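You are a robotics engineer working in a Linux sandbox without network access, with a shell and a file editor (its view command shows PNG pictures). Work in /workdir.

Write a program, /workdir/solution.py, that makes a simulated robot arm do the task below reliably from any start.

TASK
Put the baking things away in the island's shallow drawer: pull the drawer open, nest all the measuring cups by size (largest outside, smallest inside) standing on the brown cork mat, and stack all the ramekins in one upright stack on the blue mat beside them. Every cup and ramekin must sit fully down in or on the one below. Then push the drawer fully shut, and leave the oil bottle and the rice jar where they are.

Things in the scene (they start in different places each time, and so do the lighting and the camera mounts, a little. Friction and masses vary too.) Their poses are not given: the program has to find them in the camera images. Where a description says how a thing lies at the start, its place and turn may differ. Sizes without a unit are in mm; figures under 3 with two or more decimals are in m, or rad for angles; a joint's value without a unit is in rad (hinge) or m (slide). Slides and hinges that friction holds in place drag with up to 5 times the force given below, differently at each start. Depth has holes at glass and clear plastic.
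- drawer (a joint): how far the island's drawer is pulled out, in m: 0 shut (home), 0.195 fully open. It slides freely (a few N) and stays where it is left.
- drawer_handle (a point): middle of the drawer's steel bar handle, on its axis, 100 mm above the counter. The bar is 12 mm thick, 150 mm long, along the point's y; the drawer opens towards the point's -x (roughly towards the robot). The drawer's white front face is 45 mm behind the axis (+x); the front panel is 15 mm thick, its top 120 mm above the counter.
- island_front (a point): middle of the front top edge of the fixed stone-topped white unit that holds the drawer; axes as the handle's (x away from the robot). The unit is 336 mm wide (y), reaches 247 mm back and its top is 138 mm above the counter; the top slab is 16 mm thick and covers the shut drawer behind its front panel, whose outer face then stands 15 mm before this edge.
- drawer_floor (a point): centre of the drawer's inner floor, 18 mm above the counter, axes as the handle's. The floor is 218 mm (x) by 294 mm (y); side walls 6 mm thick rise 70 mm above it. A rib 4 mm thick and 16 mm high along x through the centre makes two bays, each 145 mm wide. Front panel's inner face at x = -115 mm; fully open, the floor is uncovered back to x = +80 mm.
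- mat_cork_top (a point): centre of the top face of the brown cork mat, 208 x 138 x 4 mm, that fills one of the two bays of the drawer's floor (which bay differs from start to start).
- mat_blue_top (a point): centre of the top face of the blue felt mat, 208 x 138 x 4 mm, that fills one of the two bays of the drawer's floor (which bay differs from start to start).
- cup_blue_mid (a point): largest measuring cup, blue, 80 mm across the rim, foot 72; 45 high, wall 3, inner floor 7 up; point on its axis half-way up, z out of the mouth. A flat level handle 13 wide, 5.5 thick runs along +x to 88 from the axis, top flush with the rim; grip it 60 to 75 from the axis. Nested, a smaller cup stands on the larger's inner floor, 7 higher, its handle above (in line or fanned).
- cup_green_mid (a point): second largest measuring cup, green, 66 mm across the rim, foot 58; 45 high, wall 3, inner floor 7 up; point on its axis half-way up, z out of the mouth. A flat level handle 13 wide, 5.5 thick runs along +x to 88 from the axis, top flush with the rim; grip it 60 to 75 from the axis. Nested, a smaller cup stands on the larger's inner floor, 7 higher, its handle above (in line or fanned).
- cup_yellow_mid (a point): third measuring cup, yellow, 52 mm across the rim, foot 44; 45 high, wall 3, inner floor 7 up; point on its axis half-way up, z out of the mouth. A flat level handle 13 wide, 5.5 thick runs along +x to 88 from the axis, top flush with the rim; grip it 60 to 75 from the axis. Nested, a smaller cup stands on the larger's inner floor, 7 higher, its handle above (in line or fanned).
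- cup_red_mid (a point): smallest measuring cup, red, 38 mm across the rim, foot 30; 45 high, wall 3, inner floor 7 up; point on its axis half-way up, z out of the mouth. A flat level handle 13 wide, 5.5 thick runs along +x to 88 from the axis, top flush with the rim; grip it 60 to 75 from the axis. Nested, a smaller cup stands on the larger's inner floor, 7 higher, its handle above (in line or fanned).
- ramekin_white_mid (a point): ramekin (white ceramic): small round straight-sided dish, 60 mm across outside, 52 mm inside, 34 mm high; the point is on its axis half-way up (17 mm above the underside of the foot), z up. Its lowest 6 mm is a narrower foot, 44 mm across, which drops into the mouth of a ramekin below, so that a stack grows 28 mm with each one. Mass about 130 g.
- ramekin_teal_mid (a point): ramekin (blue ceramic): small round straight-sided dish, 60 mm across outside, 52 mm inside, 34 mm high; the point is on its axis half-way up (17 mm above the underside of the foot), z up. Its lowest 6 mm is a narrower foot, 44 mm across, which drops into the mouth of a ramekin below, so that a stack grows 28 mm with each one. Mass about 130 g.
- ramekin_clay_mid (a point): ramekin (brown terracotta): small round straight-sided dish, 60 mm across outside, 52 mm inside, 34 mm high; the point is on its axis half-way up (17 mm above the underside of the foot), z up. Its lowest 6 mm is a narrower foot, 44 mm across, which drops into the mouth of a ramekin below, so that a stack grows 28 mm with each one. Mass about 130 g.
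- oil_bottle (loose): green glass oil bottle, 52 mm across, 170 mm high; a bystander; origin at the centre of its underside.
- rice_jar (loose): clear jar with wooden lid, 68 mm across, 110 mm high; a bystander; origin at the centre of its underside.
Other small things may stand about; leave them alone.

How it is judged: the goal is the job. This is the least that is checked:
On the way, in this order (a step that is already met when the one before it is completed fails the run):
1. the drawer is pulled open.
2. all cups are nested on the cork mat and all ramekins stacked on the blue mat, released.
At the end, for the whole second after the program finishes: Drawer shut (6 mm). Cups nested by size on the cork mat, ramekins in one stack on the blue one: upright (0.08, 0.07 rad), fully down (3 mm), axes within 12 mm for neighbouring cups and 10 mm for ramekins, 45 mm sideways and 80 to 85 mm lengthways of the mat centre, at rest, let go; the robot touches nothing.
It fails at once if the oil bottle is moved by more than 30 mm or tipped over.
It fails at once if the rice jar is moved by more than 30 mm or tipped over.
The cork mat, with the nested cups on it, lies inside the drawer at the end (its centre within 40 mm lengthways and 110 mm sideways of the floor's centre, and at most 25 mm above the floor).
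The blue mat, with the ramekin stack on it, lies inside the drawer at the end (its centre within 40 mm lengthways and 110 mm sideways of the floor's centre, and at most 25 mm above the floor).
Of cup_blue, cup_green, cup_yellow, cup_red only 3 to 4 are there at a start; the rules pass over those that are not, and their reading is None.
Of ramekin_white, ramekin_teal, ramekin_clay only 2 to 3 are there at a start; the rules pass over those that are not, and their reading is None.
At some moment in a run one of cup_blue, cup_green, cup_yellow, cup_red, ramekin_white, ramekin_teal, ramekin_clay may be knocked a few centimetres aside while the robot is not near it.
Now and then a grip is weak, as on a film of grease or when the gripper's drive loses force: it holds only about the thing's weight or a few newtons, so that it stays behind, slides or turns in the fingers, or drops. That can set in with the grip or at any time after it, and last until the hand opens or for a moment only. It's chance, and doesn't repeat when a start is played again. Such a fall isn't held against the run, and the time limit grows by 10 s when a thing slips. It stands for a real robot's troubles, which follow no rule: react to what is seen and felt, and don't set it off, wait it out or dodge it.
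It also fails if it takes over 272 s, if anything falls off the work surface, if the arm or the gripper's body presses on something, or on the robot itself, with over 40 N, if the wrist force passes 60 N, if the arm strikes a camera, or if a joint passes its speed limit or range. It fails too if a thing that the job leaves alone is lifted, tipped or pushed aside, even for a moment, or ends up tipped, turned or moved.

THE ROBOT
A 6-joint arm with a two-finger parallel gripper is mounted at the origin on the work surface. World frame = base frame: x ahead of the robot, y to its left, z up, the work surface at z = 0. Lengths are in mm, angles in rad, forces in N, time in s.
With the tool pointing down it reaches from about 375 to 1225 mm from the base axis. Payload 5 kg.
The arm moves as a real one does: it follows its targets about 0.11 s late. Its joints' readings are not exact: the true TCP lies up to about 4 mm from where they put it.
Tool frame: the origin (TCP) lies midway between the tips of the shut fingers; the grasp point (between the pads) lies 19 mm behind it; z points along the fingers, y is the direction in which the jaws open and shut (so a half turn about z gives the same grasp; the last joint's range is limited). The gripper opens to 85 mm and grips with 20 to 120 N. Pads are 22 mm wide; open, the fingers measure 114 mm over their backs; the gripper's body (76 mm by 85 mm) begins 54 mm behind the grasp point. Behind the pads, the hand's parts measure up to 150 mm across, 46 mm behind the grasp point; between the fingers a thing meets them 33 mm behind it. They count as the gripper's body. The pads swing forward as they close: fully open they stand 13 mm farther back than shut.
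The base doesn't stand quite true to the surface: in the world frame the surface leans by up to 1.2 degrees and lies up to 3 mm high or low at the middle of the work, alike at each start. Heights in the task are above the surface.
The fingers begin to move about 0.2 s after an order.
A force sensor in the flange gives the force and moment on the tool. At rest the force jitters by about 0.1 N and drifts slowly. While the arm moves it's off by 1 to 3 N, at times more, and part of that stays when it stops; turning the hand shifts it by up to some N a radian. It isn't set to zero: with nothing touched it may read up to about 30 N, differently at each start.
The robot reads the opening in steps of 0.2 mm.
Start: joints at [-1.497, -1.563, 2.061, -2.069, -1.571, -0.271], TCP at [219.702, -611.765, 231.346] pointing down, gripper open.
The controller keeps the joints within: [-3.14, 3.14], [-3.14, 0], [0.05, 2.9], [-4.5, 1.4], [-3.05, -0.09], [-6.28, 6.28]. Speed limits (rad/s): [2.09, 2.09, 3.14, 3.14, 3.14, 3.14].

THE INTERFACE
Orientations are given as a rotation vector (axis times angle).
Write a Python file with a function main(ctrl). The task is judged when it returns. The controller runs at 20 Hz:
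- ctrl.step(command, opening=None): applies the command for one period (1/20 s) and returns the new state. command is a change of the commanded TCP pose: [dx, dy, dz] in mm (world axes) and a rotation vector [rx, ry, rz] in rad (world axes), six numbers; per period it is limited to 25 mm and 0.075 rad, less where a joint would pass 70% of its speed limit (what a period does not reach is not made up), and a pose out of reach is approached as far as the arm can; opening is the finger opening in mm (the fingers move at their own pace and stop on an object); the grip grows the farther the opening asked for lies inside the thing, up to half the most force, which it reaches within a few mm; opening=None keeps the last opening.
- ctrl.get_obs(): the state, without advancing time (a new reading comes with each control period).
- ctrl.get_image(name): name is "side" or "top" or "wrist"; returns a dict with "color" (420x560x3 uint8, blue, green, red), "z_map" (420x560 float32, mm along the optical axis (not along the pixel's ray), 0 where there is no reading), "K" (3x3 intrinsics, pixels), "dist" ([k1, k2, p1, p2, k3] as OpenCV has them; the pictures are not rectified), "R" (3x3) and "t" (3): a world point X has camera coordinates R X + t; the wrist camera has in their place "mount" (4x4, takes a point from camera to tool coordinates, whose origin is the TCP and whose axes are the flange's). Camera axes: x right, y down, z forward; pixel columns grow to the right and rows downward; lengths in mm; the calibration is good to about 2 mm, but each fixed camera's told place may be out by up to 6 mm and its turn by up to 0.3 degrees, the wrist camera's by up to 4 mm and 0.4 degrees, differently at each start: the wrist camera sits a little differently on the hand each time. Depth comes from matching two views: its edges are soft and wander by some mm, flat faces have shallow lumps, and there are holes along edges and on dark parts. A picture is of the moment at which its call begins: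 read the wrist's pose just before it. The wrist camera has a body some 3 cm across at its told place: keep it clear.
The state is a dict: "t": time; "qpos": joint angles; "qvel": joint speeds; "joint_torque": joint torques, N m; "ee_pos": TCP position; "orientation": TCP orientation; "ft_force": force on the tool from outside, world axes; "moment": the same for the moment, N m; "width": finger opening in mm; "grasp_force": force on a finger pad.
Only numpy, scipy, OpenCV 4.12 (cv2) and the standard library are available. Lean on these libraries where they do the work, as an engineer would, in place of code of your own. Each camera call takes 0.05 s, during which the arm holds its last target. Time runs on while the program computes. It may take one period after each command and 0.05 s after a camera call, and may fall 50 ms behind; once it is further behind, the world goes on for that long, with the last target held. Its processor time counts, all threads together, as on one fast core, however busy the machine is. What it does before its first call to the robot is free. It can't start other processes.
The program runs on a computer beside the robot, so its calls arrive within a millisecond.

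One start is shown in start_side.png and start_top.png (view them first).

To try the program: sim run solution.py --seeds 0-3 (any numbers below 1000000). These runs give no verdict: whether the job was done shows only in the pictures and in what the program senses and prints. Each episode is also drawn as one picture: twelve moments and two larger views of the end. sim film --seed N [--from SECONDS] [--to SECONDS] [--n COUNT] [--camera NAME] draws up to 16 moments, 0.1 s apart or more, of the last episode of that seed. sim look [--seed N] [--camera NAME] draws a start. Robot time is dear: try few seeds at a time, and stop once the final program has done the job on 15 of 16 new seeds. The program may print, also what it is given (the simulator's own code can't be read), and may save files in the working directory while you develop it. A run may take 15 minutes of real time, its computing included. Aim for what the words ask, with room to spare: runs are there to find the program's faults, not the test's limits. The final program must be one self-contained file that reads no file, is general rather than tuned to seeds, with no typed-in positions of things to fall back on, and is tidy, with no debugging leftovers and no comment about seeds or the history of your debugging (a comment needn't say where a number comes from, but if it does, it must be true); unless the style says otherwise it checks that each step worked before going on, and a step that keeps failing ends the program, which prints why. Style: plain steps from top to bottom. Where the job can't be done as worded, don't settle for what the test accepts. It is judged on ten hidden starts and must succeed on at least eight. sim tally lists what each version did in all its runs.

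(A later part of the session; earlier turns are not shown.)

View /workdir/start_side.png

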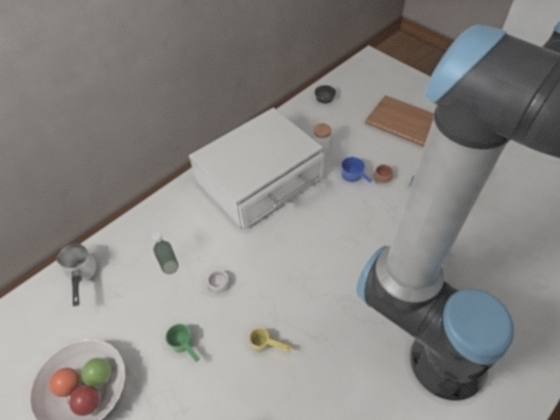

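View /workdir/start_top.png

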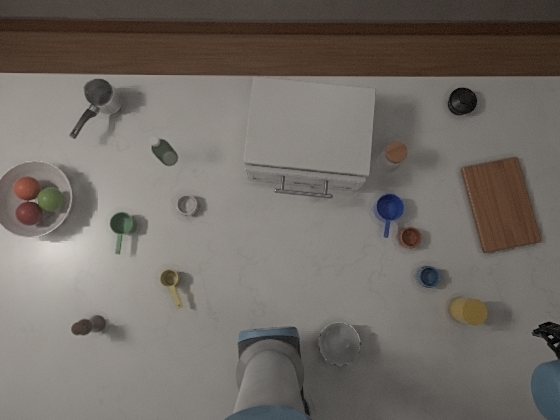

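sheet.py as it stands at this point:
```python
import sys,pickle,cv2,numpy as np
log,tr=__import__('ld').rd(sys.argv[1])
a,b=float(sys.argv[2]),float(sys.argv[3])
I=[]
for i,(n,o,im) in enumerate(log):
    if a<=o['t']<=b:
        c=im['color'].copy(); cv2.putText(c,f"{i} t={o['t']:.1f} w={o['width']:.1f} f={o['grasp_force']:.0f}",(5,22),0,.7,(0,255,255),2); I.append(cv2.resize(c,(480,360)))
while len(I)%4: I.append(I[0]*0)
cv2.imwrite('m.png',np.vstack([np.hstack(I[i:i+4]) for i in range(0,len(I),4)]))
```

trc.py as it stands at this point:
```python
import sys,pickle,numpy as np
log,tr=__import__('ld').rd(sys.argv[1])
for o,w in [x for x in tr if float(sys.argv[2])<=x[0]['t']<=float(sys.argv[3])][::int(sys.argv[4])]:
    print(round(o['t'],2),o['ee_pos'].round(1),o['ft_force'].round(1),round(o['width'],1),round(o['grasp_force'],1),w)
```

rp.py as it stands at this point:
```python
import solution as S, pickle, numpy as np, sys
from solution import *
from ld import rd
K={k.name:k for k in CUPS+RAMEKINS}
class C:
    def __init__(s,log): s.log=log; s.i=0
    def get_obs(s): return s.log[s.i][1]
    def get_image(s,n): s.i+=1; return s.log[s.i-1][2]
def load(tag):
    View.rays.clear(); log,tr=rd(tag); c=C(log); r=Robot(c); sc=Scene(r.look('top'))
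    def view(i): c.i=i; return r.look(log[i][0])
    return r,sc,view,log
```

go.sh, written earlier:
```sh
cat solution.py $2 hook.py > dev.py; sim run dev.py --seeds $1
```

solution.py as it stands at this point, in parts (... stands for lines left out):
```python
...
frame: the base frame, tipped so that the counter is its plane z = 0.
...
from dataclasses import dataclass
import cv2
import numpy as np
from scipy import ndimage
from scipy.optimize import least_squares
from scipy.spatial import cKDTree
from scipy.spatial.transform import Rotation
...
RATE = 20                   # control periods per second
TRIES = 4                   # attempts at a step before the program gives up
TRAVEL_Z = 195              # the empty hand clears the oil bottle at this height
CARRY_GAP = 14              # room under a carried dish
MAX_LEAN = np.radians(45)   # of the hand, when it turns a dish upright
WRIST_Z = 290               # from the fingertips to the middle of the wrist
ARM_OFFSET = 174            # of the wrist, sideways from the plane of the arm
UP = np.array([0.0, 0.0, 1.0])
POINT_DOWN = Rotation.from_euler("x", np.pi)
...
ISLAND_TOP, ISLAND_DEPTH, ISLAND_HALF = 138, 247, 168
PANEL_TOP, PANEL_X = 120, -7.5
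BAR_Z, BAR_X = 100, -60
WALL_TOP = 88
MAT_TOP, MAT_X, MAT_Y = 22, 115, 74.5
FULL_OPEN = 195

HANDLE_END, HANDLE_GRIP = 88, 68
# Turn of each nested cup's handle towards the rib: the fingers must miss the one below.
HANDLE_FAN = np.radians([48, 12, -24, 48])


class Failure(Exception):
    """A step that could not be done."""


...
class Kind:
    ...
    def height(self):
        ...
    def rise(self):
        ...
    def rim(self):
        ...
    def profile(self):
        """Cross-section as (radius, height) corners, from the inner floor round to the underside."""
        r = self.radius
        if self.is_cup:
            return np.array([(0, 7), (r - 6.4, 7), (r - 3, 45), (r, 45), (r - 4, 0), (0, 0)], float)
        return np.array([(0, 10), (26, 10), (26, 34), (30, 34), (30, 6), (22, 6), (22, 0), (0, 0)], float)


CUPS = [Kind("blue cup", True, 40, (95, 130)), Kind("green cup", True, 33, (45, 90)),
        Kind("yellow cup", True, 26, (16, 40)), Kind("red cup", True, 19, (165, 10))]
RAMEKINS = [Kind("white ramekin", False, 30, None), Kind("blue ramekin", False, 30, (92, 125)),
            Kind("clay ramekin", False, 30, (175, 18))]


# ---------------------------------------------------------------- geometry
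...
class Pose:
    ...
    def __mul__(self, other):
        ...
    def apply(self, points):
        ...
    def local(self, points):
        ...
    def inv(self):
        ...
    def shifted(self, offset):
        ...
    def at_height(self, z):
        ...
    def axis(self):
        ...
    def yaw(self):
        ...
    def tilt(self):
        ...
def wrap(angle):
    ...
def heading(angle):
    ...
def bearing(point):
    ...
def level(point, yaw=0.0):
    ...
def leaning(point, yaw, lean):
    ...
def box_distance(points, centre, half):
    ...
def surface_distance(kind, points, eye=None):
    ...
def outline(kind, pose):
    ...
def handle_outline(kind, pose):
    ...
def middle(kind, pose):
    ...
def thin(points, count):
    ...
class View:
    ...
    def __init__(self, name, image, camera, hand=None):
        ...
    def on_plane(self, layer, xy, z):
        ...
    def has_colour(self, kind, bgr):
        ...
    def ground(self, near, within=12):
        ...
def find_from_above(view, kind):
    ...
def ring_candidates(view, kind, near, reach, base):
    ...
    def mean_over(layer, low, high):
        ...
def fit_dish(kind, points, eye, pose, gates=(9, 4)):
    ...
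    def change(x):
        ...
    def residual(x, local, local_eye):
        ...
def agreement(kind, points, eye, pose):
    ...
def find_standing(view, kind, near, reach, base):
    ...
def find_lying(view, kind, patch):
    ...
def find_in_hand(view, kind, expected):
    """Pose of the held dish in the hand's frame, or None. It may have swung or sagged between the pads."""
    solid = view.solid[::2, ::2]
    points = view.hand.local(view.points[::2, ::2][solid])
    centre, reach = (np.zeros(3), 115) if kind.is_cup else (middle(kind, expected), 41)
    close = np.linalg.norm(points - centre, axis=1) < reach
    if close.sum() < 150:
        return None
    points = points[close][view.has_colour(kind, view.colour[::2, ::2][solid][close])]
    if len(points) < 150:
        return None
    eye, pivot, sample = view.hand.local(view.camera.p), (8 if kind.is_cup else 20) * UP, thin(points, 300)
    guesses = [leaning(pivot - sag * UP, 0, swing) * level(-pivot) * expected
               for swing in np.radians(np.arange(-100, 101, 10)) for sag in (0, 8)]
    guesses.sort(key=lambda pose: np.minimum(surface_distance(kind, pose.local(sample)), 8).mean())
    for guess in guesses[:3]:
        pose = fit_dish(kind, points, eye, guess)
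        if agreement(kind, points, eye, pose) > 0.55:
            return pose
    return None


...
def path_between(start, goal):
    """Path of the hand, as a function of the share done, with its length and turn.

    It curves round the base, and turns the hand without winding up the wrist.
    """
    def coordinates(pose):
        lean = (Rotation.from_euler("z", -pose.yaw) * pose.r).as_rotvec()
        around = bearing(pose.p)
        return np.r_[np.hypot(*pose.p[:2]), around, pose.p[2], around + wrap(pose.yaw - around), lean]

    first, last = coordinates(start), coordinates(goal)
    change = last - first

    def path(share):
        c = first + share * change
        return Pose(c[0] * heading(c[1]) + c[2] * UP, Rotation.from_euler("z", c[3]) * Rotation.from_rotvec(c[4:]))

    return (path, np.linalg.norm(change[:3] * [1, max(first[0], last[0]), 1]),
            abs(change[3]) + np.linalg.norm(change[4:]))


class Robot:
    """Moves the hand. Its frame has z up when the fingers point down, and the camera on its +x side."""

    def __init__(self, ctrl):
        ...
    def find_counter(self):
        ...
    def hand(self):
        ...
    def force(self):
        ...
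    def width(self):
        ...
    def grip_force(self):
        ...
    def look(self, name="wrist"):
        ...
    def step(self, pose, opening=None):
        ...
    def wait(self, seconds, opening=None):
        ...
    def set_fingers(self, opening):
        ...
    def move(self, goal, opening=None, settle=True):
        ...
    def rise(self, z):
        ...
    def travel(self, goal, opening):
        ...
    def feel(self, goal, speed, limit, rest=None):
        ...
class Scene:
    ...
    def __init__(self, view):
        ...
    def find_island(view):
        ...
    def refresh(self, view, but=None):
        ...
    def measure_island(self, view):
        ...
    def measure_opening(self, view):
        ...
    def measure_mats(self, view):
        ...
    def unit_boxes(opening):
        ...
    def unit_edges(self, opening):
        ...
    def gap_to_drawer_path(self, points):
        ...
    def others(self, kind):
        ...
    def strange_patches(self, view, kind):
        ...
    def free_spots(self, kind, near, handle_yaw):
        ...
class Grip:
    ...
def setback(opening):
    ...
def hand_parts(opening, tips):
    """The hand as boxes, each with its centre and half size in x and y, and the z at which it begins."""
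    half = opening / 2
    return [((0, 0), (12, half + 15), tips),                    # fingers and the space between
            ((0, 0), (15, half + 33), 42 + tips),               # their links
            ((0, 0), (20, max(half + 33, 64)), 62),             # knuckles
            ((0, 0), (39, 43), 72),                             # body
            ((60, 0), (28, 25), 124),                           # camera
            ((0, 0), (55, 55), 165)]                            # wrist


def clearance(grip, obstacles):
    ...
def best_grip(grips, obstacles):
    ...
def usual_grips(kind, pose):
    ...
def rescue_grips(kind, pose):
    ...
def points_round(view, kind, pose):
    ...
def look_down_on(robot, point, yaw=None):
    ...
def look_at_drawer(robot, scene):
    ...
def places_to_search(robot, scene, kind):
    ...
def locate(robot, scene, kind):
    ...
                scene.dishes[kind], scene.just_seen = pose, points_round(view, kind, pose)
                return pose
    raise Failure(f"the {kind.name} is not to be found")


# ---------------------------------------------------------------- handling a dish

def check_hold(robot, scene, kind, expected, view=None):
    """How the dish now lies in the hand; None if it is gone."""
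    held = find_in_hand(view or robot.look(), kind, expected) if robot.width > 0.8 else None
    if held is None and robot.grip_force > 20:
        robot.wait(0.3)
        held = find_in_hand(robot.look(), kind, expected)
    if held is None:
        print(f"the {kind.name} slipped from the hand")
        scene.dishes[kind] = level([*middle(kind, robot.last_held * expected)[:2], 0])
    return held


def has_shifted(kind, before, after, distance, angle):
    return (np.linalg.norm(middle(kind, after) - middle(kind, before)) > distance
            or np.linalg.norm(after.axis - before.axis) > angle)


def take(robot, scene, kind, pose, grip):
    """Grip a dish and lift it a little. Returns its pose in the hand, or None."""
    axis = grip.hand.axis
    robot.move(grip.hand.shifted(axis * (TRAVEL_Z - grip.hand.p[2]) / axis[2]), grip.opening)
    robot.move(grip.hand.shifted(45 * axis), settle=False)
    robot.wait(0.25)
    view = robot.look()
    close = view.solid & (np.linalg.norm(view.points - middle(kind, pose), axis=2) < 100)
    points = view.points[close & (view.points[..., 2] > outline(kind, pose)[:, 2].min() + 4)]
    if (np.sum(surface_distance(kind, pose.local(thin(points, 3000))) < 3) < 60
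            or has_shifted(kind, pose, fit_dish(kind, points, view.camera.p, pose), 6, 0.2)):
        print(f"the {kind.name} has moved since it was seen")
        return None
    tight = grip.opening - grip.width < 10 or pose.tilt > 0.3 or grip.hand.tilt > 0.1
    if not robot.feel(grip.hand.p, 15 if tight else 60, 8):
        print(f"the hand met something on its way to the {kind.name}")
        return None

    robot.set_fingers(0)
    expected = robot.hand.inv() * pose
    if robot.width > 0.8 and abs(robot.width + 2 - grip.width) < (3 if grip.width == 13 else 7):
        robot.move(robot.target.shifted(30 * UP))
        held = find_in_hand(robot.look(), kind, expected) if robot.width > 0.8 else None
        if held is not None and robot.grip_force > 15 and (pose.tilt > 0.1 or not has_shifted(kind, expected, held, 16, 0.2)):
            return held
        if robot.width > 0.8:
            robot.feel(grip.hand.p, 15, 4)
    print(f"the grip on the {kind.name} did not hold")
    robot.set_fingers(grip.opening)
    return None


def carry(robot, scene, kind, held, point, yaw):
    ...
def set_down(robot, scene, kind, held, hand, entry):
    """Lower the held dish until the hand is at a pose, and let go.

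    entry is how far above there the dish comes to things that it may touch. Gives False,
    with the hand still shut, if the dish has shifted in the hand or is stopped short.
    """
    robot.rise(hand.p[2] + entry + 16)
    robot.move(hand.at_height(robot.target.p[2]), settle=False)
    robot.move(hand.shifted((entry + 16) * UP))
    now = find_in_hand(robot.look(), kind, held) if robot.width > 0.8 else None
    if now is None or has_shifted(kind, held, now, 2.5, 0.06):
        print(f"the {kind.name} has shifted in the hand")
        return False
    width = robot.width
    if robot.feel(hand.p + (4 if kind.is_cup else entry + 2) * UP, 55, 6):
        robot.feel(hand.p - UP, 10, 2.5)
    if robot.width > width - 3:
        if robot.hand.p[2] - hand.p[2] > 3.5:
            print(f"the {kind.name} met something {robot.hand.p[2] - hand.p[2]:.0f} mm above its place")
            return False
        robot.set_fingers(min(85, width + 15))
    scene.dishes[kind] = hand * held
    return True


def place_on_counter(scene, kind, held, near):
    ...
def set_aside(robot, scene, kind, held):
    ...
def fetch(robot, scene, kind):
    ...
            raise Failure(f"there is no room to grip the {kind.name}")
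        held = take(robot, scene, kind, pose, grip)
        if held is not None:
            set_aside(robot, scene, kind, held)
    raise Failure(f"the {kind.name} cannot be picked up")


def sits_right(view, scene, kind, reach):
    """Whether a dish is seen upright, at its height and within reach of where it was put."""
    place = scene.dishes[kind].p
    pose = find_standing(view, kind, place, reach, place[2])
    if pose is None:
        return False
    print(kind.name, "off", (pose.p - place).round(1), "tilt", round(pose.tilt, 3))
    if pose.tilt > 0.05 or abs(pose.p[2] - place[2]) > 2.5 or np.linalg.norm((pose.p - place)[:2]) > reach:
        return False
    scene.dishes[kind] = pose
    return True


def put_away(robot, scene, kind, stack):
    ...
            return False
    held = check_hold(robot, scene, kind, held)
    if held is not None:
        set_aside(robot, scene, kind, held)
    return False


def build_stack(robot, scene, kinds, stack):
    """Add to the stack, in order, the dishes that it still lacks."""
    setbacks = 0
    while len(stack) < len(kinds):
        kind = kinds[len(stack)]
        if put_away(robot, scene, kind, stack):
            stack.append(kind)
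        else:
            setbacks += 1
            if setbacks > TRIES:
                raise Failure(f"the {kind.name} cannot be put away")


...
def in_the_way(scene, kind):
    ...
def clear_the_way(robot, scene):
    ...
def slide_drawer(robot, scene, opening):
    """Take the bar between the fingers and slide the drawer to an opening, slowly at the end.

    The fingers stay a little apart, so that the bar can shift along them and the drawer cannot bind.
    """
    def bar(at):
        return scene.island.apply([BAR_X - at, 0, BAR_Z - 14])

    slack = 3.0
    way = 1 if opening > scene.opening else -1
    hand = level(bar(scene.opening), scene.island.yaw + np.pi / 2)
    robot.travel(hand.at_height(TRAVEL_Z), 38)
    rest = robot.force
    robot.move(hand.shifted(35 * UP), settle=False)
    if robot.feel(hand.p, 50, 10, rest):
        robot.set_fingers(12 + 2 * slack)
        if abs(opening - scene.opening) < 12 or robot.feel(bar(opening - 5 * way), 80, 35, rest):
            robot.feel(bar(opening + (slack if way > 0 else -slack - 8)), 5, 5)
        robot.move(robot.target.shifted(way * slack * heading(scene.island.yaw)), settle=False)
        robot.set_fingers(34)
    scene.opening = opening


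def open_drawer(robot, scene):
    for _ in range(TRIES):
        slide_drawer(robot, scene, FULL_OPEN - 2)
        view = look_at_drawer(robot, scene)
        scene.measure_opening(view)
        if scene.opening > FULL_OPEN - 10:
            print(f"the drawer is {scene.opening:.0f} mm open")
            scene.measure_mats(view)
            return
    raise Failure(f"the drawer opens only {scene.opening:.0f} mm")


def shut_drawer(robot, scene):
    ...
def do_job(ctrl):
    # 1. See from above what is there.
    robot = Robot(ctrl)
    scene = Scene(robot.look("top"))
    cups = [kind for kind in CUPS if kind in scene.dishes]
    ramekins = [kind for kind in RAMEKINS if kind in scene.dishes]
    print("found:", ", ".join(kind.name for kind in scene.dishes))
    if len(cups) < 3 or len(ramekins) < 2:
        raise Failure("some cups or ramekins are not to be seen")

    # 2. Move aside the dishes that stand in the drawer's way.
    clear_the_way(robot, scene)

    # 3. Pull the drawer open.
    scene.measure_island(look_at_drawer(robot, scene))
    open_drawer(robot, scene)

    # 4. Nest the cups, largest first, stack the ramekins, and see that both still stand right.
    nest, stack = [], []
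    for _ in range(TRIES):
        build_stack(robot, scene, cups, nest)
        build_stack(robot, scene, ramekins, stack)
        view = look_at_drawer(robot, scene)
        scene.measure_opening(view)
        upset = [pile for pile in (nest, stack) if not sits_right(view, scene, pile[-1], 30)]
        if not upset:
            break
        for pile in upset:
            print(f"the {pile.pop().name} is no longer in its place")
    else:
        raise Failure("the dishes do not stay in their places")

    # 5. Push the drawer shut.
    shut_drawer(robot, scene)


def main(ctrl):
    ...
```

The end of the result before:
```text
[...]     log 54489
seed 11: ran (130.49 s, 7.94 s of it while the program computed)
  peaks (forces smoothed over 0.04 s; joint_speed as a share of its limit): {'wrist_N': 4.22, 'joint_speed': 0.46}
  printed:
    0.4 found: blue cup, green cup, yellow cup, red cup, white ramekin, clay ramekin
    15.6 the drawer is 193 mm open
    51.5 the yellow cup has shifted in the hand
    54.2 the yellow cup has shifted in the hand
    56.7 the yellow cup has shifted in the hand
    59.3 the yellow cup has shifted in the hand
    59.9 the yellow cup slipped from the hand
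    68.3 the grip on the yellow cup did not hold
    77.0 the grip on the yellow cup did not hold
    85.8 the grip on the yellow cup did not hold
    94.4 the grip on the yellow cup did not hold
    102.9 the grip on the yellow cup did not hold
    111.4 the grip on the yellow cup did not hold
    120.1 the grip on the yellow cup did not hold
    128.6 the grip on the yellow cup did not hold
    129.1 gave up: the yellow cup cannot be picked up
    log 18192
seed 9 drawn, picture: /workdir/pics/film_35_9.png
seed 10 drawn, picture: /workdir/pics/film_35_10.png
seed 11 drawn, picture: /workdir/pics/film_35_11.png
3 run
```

```bash
cd /workdir; python3 sheet.py 18192 49 54.5; cp m.png m2.png; python3 sheet.py 18192 59 69;cp m.png m3.png; python3 sheet.py 54489 63 69; python3 -c "
import cv2,numpy as np
cv2.imwrite('m.png',np.vstack([cv2.imread(f) for f in ('m2.png','m3.png','m.png')]))"; python3 trc.py 54489 65 66.4 1
```

View /workdir/m.png

```text
65.03 [493.4 -43.5 138.3] [ 4.  19.4 11.9] 10.9 58.6 None
65.08 [485.3 -53.8 138.5] [ 4.3 18.8 12.4] 10.9 58.6 None
65.12 [477.8 -62.8 138.6] [ 2.4 18.4 11.6] 10.9 58.6 None
65.17 [471.7 -69.8 138.8] [ 2.7 18.2 12.1] 10.9 58.6 None
65.22 [467.7 -74.3 138.9] [ 3.7 18.8 12.9] 10.9 58.6 None
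65.28 [465.7 -76.6 138.1] [ 3.7 19.1 13. ] 10.9 58.6 None
65.33 [464.9 -77.7 135.6] [ 4.3 20.2 12.9] 10.9 58.6 None
65.38 [464.6 -78.1 131.3] [ 4.9 19.3 11.7] 10.9 58.6 None
65.42 [464.3 -78.3 126.1] [ 5.  19.9 11. ] 10.9 58.6 None
65.47 [463.9 -78.2 122. ] [ 4.4 19.6 10.4] 10.9 58.6 None
65.53 [463.7 -78.2 119.6] [ 4.6 20.  10.5] 10.9 58.6 None
65.58 [463.7 -78.2 118.7] [ 4.5 19.6 11.3] 10.9 58.6 None
65.62 [463.8 -78.2 118.4] [ 4.7 19.7 11.6] 10.9 58.6 None
65.67 [463.8 -78.2 118.3] [ 4.6 19.4 11.8] 10.9 58.6 None
65.72 [463.9 -78.3 118.3] [ 4.7 19.6 11.7] 10.9 58.6 None
65.83 [463.9 -78.3 118.3] [ 4.9 19.6 12.1] 10.9 58.6 None
65.88 [463.9 -78.3 117.9] [ 4.5 19.7 12.3] 10.9 58.6 None
65.92 [464.  -78.3 116.9] [ 4.6 19.4 12.5] 10.9 58.6 None
65.97 [464.  -78.4 115. ] [ 2.  20.4 22.9] 10.9 59.8 None
66.03 [464.4 -78.7 113.5] [ 1.1 25.1 40.9] 10.9 61.9 None
66.08 [464.6 -78.7 113.8] [ 1.8 24.  30.6] 10.9 60.6 None
66.12 [464.5 -78.6 114.7] [ 5.3 22.3 21.1] 10.9 59.4 None
66.17 [464.4 -78.5 115.1] [ 5.1 20.7 18.4] 10.9 59.3 None
66.22 [464.3 -78.5 115.3] [ 6.5 20.1 16.6] 10.9 59.1 None
66.28 [464.1 -78.4 116.1] [ 4.4 19.5 10.9] 10.9 58.6 None
66.33 [463.7 -78.1 118.7] [ 4.7 19.9  9.7] 10.9 58.6 None
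66.38 [463.6 -78.  124.2] [ 4.5 19.6  8.3] 10.9 58.6 None
```

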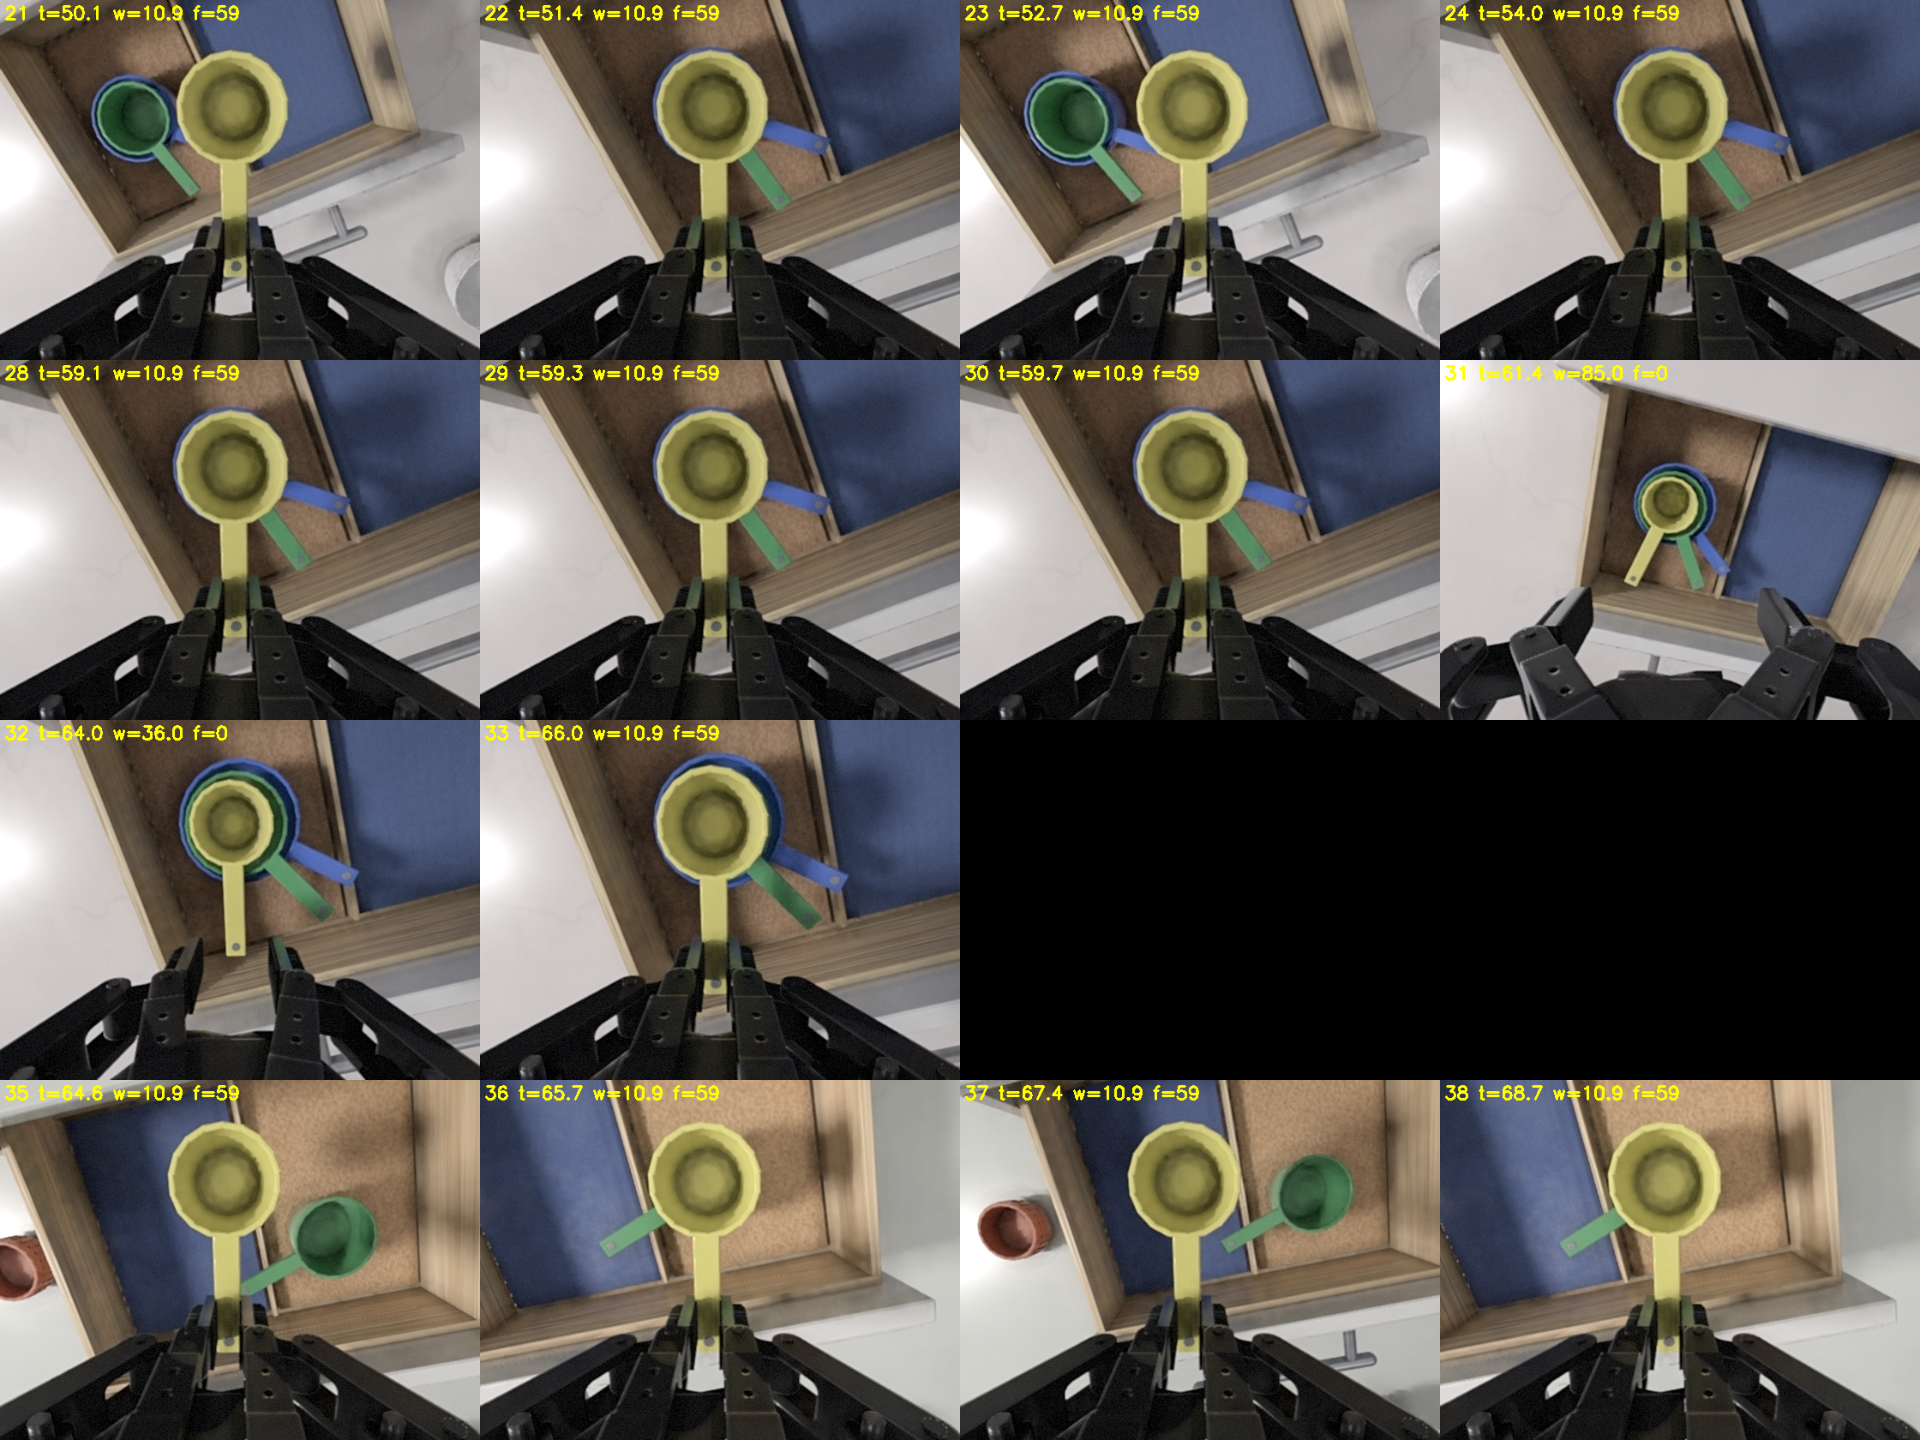

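```bash
cd /workdir; python3 - <<'E'
exec(open('ed.py').read())
rep("np.radians([48, 12, -24, 48])","np.radians([0, 38, -30, 6])")
rep("# Turn of each nested cup's handle towards the rib: the fingers must miss the one below.","# Preferred turn of each nested cup's handle towards the rib: the fingers must miss the one below.")
between('''    centre, reach = (np.zeros(3), 115)''','''    if close.sum() < 150''','''    centre = middle(kind, expected)
    if kind.is_cup:
        close = (np.linalg.norm(points, axis=1) < 115) & (np.abs(points[:, 1] - centre[1]) < kind.radius + 8)
    else:
        close = np.linalg.norm(points - centre, axis=1) < 41
''')
rep("* UP, thin(points, 300)","* UP, thin(points, 500)")
rep('''        if agreement(kind, points, eye, pose) > 0.55:
            return pose
''','''        beside = points[surface_distance(kind, pose.local(points)) < 8]
        if len(beside) > 300 and agreement(kind, beside, eye, pose) > 0.7:
            return pose
''')
rep('''    return (path, np.linalg.norm(change[:3] * [1, max(first[0], last[0]), 1]),
            abs(change[3]) + np.linalg.norm(change[4:]))
''','''    length = np.linalg.norm(change[:3] * [1, max(first[0], last[0]), 1])
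    turn = max(abs(change[3]) + np.linalg.norm(change[4:]), 1.4 * abs(change[1]), 0.85 * abs(change[3] - change[1]))
    return path, length, turn
''')
between('''            ((0, 0), (15, half + 33), 42 + tips)''','''            ((0, 0), (39, 43), 72)''','''            ((0, 0), (14, half + 33), 42 + tips),               # outer links, which spread upwards
            ((0, 0), (14, max(half + 33, 57)), 60),
            ((0, 0), (14, max(half + 33, 64)), 72),
            ((0, 0), (20, half + 15), 58),                      # inner links
''')
between('def check_hold','def has_shifted','''def check_hold(robot, scene, kind, expected, view=None):
    """How the dish now lies in the hand; None if it is gone."""
    held = find_in_hand(view or robot.look(), kind, expected) if robot.width > 0.8 else None
    if held is None and robot.grip_force > 15:
        robot.wait(0.3)
        held = find_in_hand(robot.look(), kind, expected)
    if held is None and robot.grip_force > 15:
        print(f"the {kind.name} is felt in the hand, but not seen")
        return expected
    if held is None:
        print(f"the {kind.name} slipped from the hand")
        scene.dishes[kind] = level([*middle(kind, robot.last_held * expected)[:2], 0])
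    return held


''')
rep('''    robot.move(grip.hand.shifted(45 * axis), settle=False)
    robot.wait(0.25)
''','''    robot.move(grip.hand.shifted(45 * axis))
''')
between('''        if held is not None and robot.grip_force > 15 and (pose''','''        if robot.width > 0.8:
            robot.feel''','''        firm = held is not None and robot.grip_force > 15
        if firm and (pose.tilt > 0.1 or not has_shifted(kind, expected, held, 16, 0.2)):
            x, y, z = scene.island.local(outline(kind, robot.target * held)).T
            if np.abs(y).max() < ISLAND_HALF and z.max() < ISLAND_TOP and x.max() > -8:
                # It reaches in under the island's top.
                robot.feel(robot.target.p - (x.max() + 14) * heading(scene.island.yaw), 30, 6)
            return held
''')
rep('''    now = find_in_hand(robot.look(), kind, held) if robot.width > 0.8 else None
    if now is None or has_shifted(kind, held, now, 2.5, 0.06):
        print(f"the {kind.name} has shifted in the hand")
        return False
''','''    now = check_hold(robot, scene, kind, held)
    if now is None:
        return True
    if has_shifted(kind, held, now, 2.5, 0.06):
        print(f"the {kind.name} has shifted in the hand")
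        return False
''')
rep('''    """Lower the held dish until the hand is at a pose, and let go.

    entry is how far above there the dish comes to things that it may touch. Gives False,
    with the hand still shut, if the dish has shifted in the hand or is stopped short.
''','''    """Lower the held dish until the hand is at a pose, and let go.

    entry is how far above there the dish comes to things that it may touch. True if the hand
    is empty afterwards; False if it still holds the dish, which has shifted or is stopped short.
''')
between('def sits_right','def build_stack','''def sits_right(view, scene, kind, place, reach):
    """Whether a dish is seen upright, at the height of a place and within reach of it."""
    pose = find_standing(view, kind, place, reach, place[2])
    if pose is None:
        return False
    print(kind.name, "off", (pose.p - place).round(1), "tilt", round(pose.tilt, 3))
    if pose.tilt > 0.05 or abs(pose.p[2] - place[2]) > 2.5 or np.linalg.norm((pose.p - place)[:2]) > reach:
        return False
    scene.dishes[kind] = pose
    return True


def stands_right(view, scene, stack):
    """Whether a stack is still whole. It may have been knocked some way along its mat."""
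    before = scene.dishes[stack[-1]].p
    if not sits_right(view, scene, stack[-1], before, 75):
        return False
    shift = (scene.dishes[stack[-1]].p - before) * [1, 1, 0]
    if np.linalg.norm(shift) > 20:
        print(f"the {stack[-1].name} has moved {np.linalg.norm(shift):.0f} mm in the drawer")
    for kind in stack[:-1]:
        scene.dishes[kind] = scene.dishes[kind].shifted(shift)
    return True


def place_in_drawer(scene, kind, held, stack):
    """Where the held dish goes and the hand's yaw for it, with room for both; None if there is no room."""
    side = scene.cork_side if kind.is_cup else -scene.cork_side
    if stack:
        places = [scene.dishes[stack[-1]].p + kind.rise * UP]
    else:
        x = MAT_X - scene.opening - (12 if kind.is_cup else 25)
        places = [scene.island.apply([x + along, side * (MAT_Y + out), MAT_TOP])
                  for out in (0, 15) for along in (0, 25, -25, 45)]
    # A ramekin best goes in with the jaws along the drawer, where the hand has most room.
    best_yaw = scene.island.yaw + side * (HANDLE_FAN[len(stack)] if kind.is_cup else np.pi / 2)
    strangers = [outline(other, pose) for other, pose in scene.dishes.items() if other not in [kind, *stack]]
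    around = np.vstack([scene.unit_edges(scene.opening), *strangers])
    around = around[around[:, 2] > MAT_TOP + 15]
    plan = cKDTree(around[:, :2])
    around = np.vstack([around] + [handle_outline(other, scene.dishes[other]) + 3 * UP for other in stack])
    width = 13 if kind.is_cup else 60
    for place in places:
        for yaw in best_yaw + np.radians(sorted(range(-176, 180, 8), key=abs)):
            goal = level(place, yaw + held.yaw)
            if (plan.query(outline(kind, goal)[:, :2])[0].min() > 4
                    and clearance(Grip(goal * held.inv(), width + 13, width), around) > 4):
                return place, yaw
    return None


def viewpoint(scene, kind, stack, place, yaw, misses):
    """Where the held dish waits, beside the stack, so that one picture shows both.

    Each look that misses the stack is followed by one from another distance.
    """
    frame = level(place, yaw)
    if not stack:
        return place
    if not kind.is_cup:
        return frame.apply([(-65, -110, -30)[misses], 0, 0])
    ahead, aside = ((8, 8), (8, 50), (45, 0))[misses]
    inward = np.sign(frame.local(scene.island.apply([-scene.opening / 2, 0, 0]))[1])
    return frame.apply([ahead, inward * (2 * kind.radius + stack[-1].radius + aside), 0])


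def put_away(robot, scene, kind, stack):
    """One try at putting a dish on its mat or on the stack there. True if it then sits fully down."""
    held = fetch(robot, scene, kind)
    misses = 0
    plan = place_in_drawer(scene, kind, held, stack)
    for _ in range(2 * TRIES):
        if plan is None or misses == 3:
            if not stack:
                raise Failure(f"there is no room for the {kind.name} on its mat")
            print(f"the {stack.pop().name} has to be put in its place again")
            break
        place, yaw = plan
        carry(robot, scene, kind, held, viewpoint(scene, kind, stack, place, yaw, misses) - level([0, 0, 0], yaw).apply(held.p), yaw)
        view = robot.look()
        held = check_hold(robot, scene, kind, held, view)
        if held is None:
            return False
        if held.tilt > 0.15 or (not kind.is_cup and held.p[2] < -20):
            print(f"the {kind.name} has slid in the hand")
            break
        if stack and not stands_right(view, scene, stack):
            misses += 1
            continue
        misses = 0
        plan = place_in_drawer(scene, kind, held, stack)
        # The camera's own error cancels out only while the hand keeps the yaw at which it looked.
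        if plan is None or abs(wrap(plan[1] - yaw)) > 0.3:
            continue
        place, yaw = plan
        hand = level(place, yaw + held.yaw) * held.inv()
        if set_down(robot, scene, kind, held, hand, kind.height - kind.rise if stack else 2):
            if sits_right(look_down_on(robot, place, yaw), scene, kind, place, 7 if stack else 25):
                return True
            print(f"the {kind.name} does not sit right")
            return False
    held = check_hold(robot, scene, kind, held)
    if held is not None:
        set_aside(robot, scene, kind, held)
    return False


''')
rep("if not sits_right(view, scene, pile[-1], 30)]","if not stands_right(view, scene, pile)]")
rep('''print(f"the {pile.pop().name} is no longer in its place")''','''print(f"the {pile.pop().name} has to be put in its place again")''')
save()
E
cat > t10.py <<'E'
from rp import *
for tag,ids in ((18192,(21,22,28,33)),(54489,(35,36))):
    r,sc,view,log=load(tag)
    for i in ids:
        h=find_in_hand(view(i),K['yellow cup'],level([68,0,-34],np.pi)); print(i,h and (h.p.round(1),round(h.tilt,3)))
sc.opening=191
for side in (1,-1):
  sc.cork_side=side
  for dx,dy in ((0,0),(52,0),(-52,0),(0,35),(0,-35),(-40,-35),(-40,35),(40,35),(40,-35)):
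    out=[];sc.dishes={}
    for kinds,held in ((CUPS,level([68,1,-34],np.pi)),(RAMEKINS,level([0,1,-9],1.))):
        st=[]
        for k in kinds:
            pl=place_in_drawer(sc,k,held,st)
            if pl is None: out.append(None);break
            out.append(round(np.degrees(wrap(pl[1]-sc.island.yaw))))
            sc.dishes[k]=level(pl[0]+(sc.island.r.apply([dx,dy*side*(1 if k.is_cup else -1),0]) if not st else 0),pl[1]+held.yaw); st.append(k)
    print(side,dx,dy,out)
E
python3 t10.py
```

```text
21 (array([ 64.6,  -1. , -34.8]), np.float64(0.006))
22 (array([ 64.6,  -0.8, -34.7]), np.float64(0.003))
28 (array([ 64.7,  -0.9, -34.8]), np.float64(0.003))
33 (array([ 66.5,  -1.2, -34.6]), np.float64(0.01))
35 (array([ 67.9,   2.9, -34.7]), np.float64(0.008))
36 (array([ 67.9,   3.1, -34.6]), np.float64(0.011))
1 0 0 [0, 38, 74, -2, -90, -90, -90]
1 52 0 [0, None, -90, -178, -154]
1 -52 0 [0, 94, -150, 134, -90, None]
1 0 35 [0, 38, 74, -2, -90, -90, -90]
1 0 -35 [0, 38, -38, -2, -90, -90, -90]
1 -40 -35 [0, 86, -86, 126, -90, None]
1 -40 35 [0, 86, 178, 126, -90, None]
1 40 35 [0, 38, 74, -2, -90, None]
1 40 -35 [0, 38, -38, -2, -90, None]
-1 0 0 [0, -38, -82, 2, 90, 90, 90]
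-1 52 0 [0, None, 90, 2, 26]
-1 -52 0 [0, -94, 150, -134, 90, None]
-1 0 35 [0, -38, -82, 2, 90, 90, 90]
-1 0 -35 [0, -38, 38, -78, 90, None]
-1 -40 -35 [0, -86, 86, -126, 90, None]
-1 -40 35 [0, -86, -178, -126, 90, None]
-1 40 35 [0, -38, None, 90, None]
-1 40 -35 [0, -38, 38, -78, 90, None]
```

```bash
cd /workdir; python3 - <<'E'
exec(open('ed.py').read())
rep("np.radians([0, 38, -30, 6])","np.radians([0, 40, -40, 0])")
rep('''        x = MAT_X - scene.opening - (12 if kind.is_cup else 25)
        places = [scene.island.apply([x + along, side * (MAT_Y + out), MAT_TOP])
''','''        x, y = (MAT_X - 12, MAT_Y - 9) if kind.is_cup else (MAT_X - 19, MAT_Y)
        places = [scene.island.apply([x - scene.opening + along, side * (y + out), MAT_TOP])
''')
rep("[0].min() > 4\n                    and clearance(Grip(goal * held.inv(), width + 13, width), around) > 4","[0].min() > 3\n                    and clearance(Grip(goal * held.inv(), width + 10, width), around) > 4")
rep("min(85, width + 15))\n    scene","min(85, width + 12))\n    scene")
rep('''        carry(robot, scene, kind, held, viewpoint(scene, kind, stack, place, yaw, misses) - level([0, 0, 0], yaw).apply(held.p), yaw)
''','''        waiting = level(viewpoint(scene, kind, stack, place, yaw, misses), yaw)
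        carry(robot, scene, kind, held, waiting.apply(-held.p), yaw)
''')
rep('''        if abs(opening - scene.opening) < 12 or robot.feel(bar(opening - 5 * way), 80, 35, rest):
            robot.feel(bar(opening + (slack if way > 0 else -slack - 8)), 5, 5)
''','''        if abs(opening - scene.opening) < 12 or robot.feel(bar(opening - 6 * way), 80, 35, rest):
            robot.feel(bar(opening + (slack + 8) * way), 5, 5)
''')
rep("slide the drawer to an opening, slowly at the end.","slide the drawer to its stop at an opening, slowly at the end.")
rep("way = 1 if opening > scene.opening else -1","way = 1 if opening > 0 else -1")
rep("slide_drawer(robot, scene, FULL_OPEN - 2)","slide_drawer(robot, scene, FULL_OPEN)")
save()
E
python3 t10.py | tail -18;  sh go.sh 8-11 inj.py| grep -v " off "
```

```text
1 0 0 [0, 40, -40, 0, -90, -90, -90]
1 52 0 [0, 40, -40, 0, -90, None]
1 -52 0 [0, 88, -136, 128, -90, 22, -146]
1 0 35 [0, 40, 80, 0, -90, -90, -90]
1 0 -35 [0, 40, -40, 0, -90, None]
1 -40 -35 [0, 80, -80, -120, -90, None]
1 -40 35 [0, 80, -176, 120, -90, None]
1 40 35 [0, 40, None, -90, None]
1 40 -35 [0, 40, -40, 0, -90, None]
-1 0 0 [0, -40, 40, 0, 90, 90, 90]
-1 52 0 [0, -40, 40, 0, 90, None]
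-1 -52 0 [0, -96, 136, -136, 90, 162, 34]
-1 0 35 [0, -40, -80, 0, 90, 90, 90]
-1 0 -35 [0, -40, 40, 0, 90, None]
-1 -40 -35 [0, -80, 80, -120, 58, None]
-1 -40 35 [0, -80, 168, -120, 90, None]
-1 40 35 [0, -40, None, 90, None]
-1 40 -35 [0, -40, 40, 0, 90, None]
seed 8: ran (139.72 s, 2.12 s of it while the program computed)
  peaks (forces smoothed over 0.04 s; joint_speed as a share of its limit): {'wrist_N': 18.26, 'joint_speed': 0.53}
  printed:
    0.6 found: blue cup, green cup, yellow cup, red cup, blue ramekin, clay ramekin
    0.7 moving the yellow cup out of the drawer's way
    12.0 moving the clay ramekin out of the drawer's way
    18.4 ## inject [2.53 3.   9.  ] [ 500. -430.   65.]
    18.9 the clay ramekin has shifted in the hand
    20.0 the clay ramekin slipped from the hand
    35.4 the drawer is 194 mm open
    65.7 the yellow cup is hemmed in
    72.5 ## inject [3.66 3.   0.5 ] [ 395. -445.   35.]
    138.3 the drawer is shut to 0.8 mm
    138.3 done: everything is put away and the drawer is shut
    log 13947
seed 9: ran (148.29 s, 1.64 s of it while the program computed)
  peaks (forces smoothed over 0.04 s; joint_speed as a share of its limit): {'wrist_N': 17.96, 'joint_speed': 0.53}
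  printed:
    0.4 found: blue cup, green cup, yellow cup, red cup, white ramekin, blue ramekin, clay ramekin
    0.5 moving the white ramekin out of the drawer's way
    28.2 the drawer is 194 mm open
    35.8 ## inject [1.87 3.2  9.  ] [547. 407. 190.]
    37.4 the blue cup slipped from the hand
    39.6 the blue cup is 49 mm from where it was
    122.5 the clay ramekin is 68 mm from where it was
    130.6 ## inject [5.23 3.   9.  ] [544. -41.  97.]
    146.9 the drawer is shut to 0.8 mm
    146.9 done: everything is put away and the drawer is shut
    log 63992
seed 10: ran (71.88 s, 3.38 s of it while the program computed)
  peaks (forces smoothed over 0.04 s; joint_speed as a share of its limit): {'wrist_N': 13.99, 'joint_speed': 0.49}
  printed:
    0.4 found: green cup, yellow cup, red cup, white ramekin, blue ramekin, clay ramekin
    0.5 moving the yellow cup out of the drawer's way
    8.8 ## inject [2.77 3.2  0.5 ] [ 374. -300.   57.]
    25.7 the drawer is 194 mm open
    46.6 ## inject [3.4 2.1 1. ] [560.  13. 186.]
    47.9 the yellow cup slipped from the hand
    49.0 the yellow cup does not sit right
    51.9 the yellow cup is 121 mm from where it was
    52.0 the yellow cup is tipped by 85 degrees
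    53.9 the yellow cup has moved since it was seen
    56.3 the yellow cup is tipped by 84 degrees
    64.7 the hand met something on its way to the yellow cup
    70.5 the yellow cup is tipped by 83 degrees
    70.5 gave up: there is no room to grip the yellow cup
    log 54489
seed 11: ran (112.23 s, 1.58 s of it while the program computed)
  peaks (forces smoothed over 0.04 s; joint_speed as a share of its limit): {'wrist_N': 23.01, 'joint_speed': 0.5}
  printed:
    0.5 found: blue cup, green cup, yellow cup, red cup, white ramekin, clay ramekin
    15.9 the drawer is 194 mm open
    73.5 the white ramekin is 53 mm from where it was
    93.5 ## inject [4.39 3.   0.5 ] [539. -76.  70.]
    110.8 the drawer is shut to 0.8 mm
    110.8 done: everything is put away and the drawer is shut
    log 18192
seed 8 drawn, picture: /workdir/pics/film_39_8.png
seed 9 drawn, picture: /workdir/pics/film_39_9.png
seed 10 drawn, picture: /workdir/pics/film_39_10.png
seed 11 drawn, picture: /workdir/pics/film_39_11.png
4 run
```

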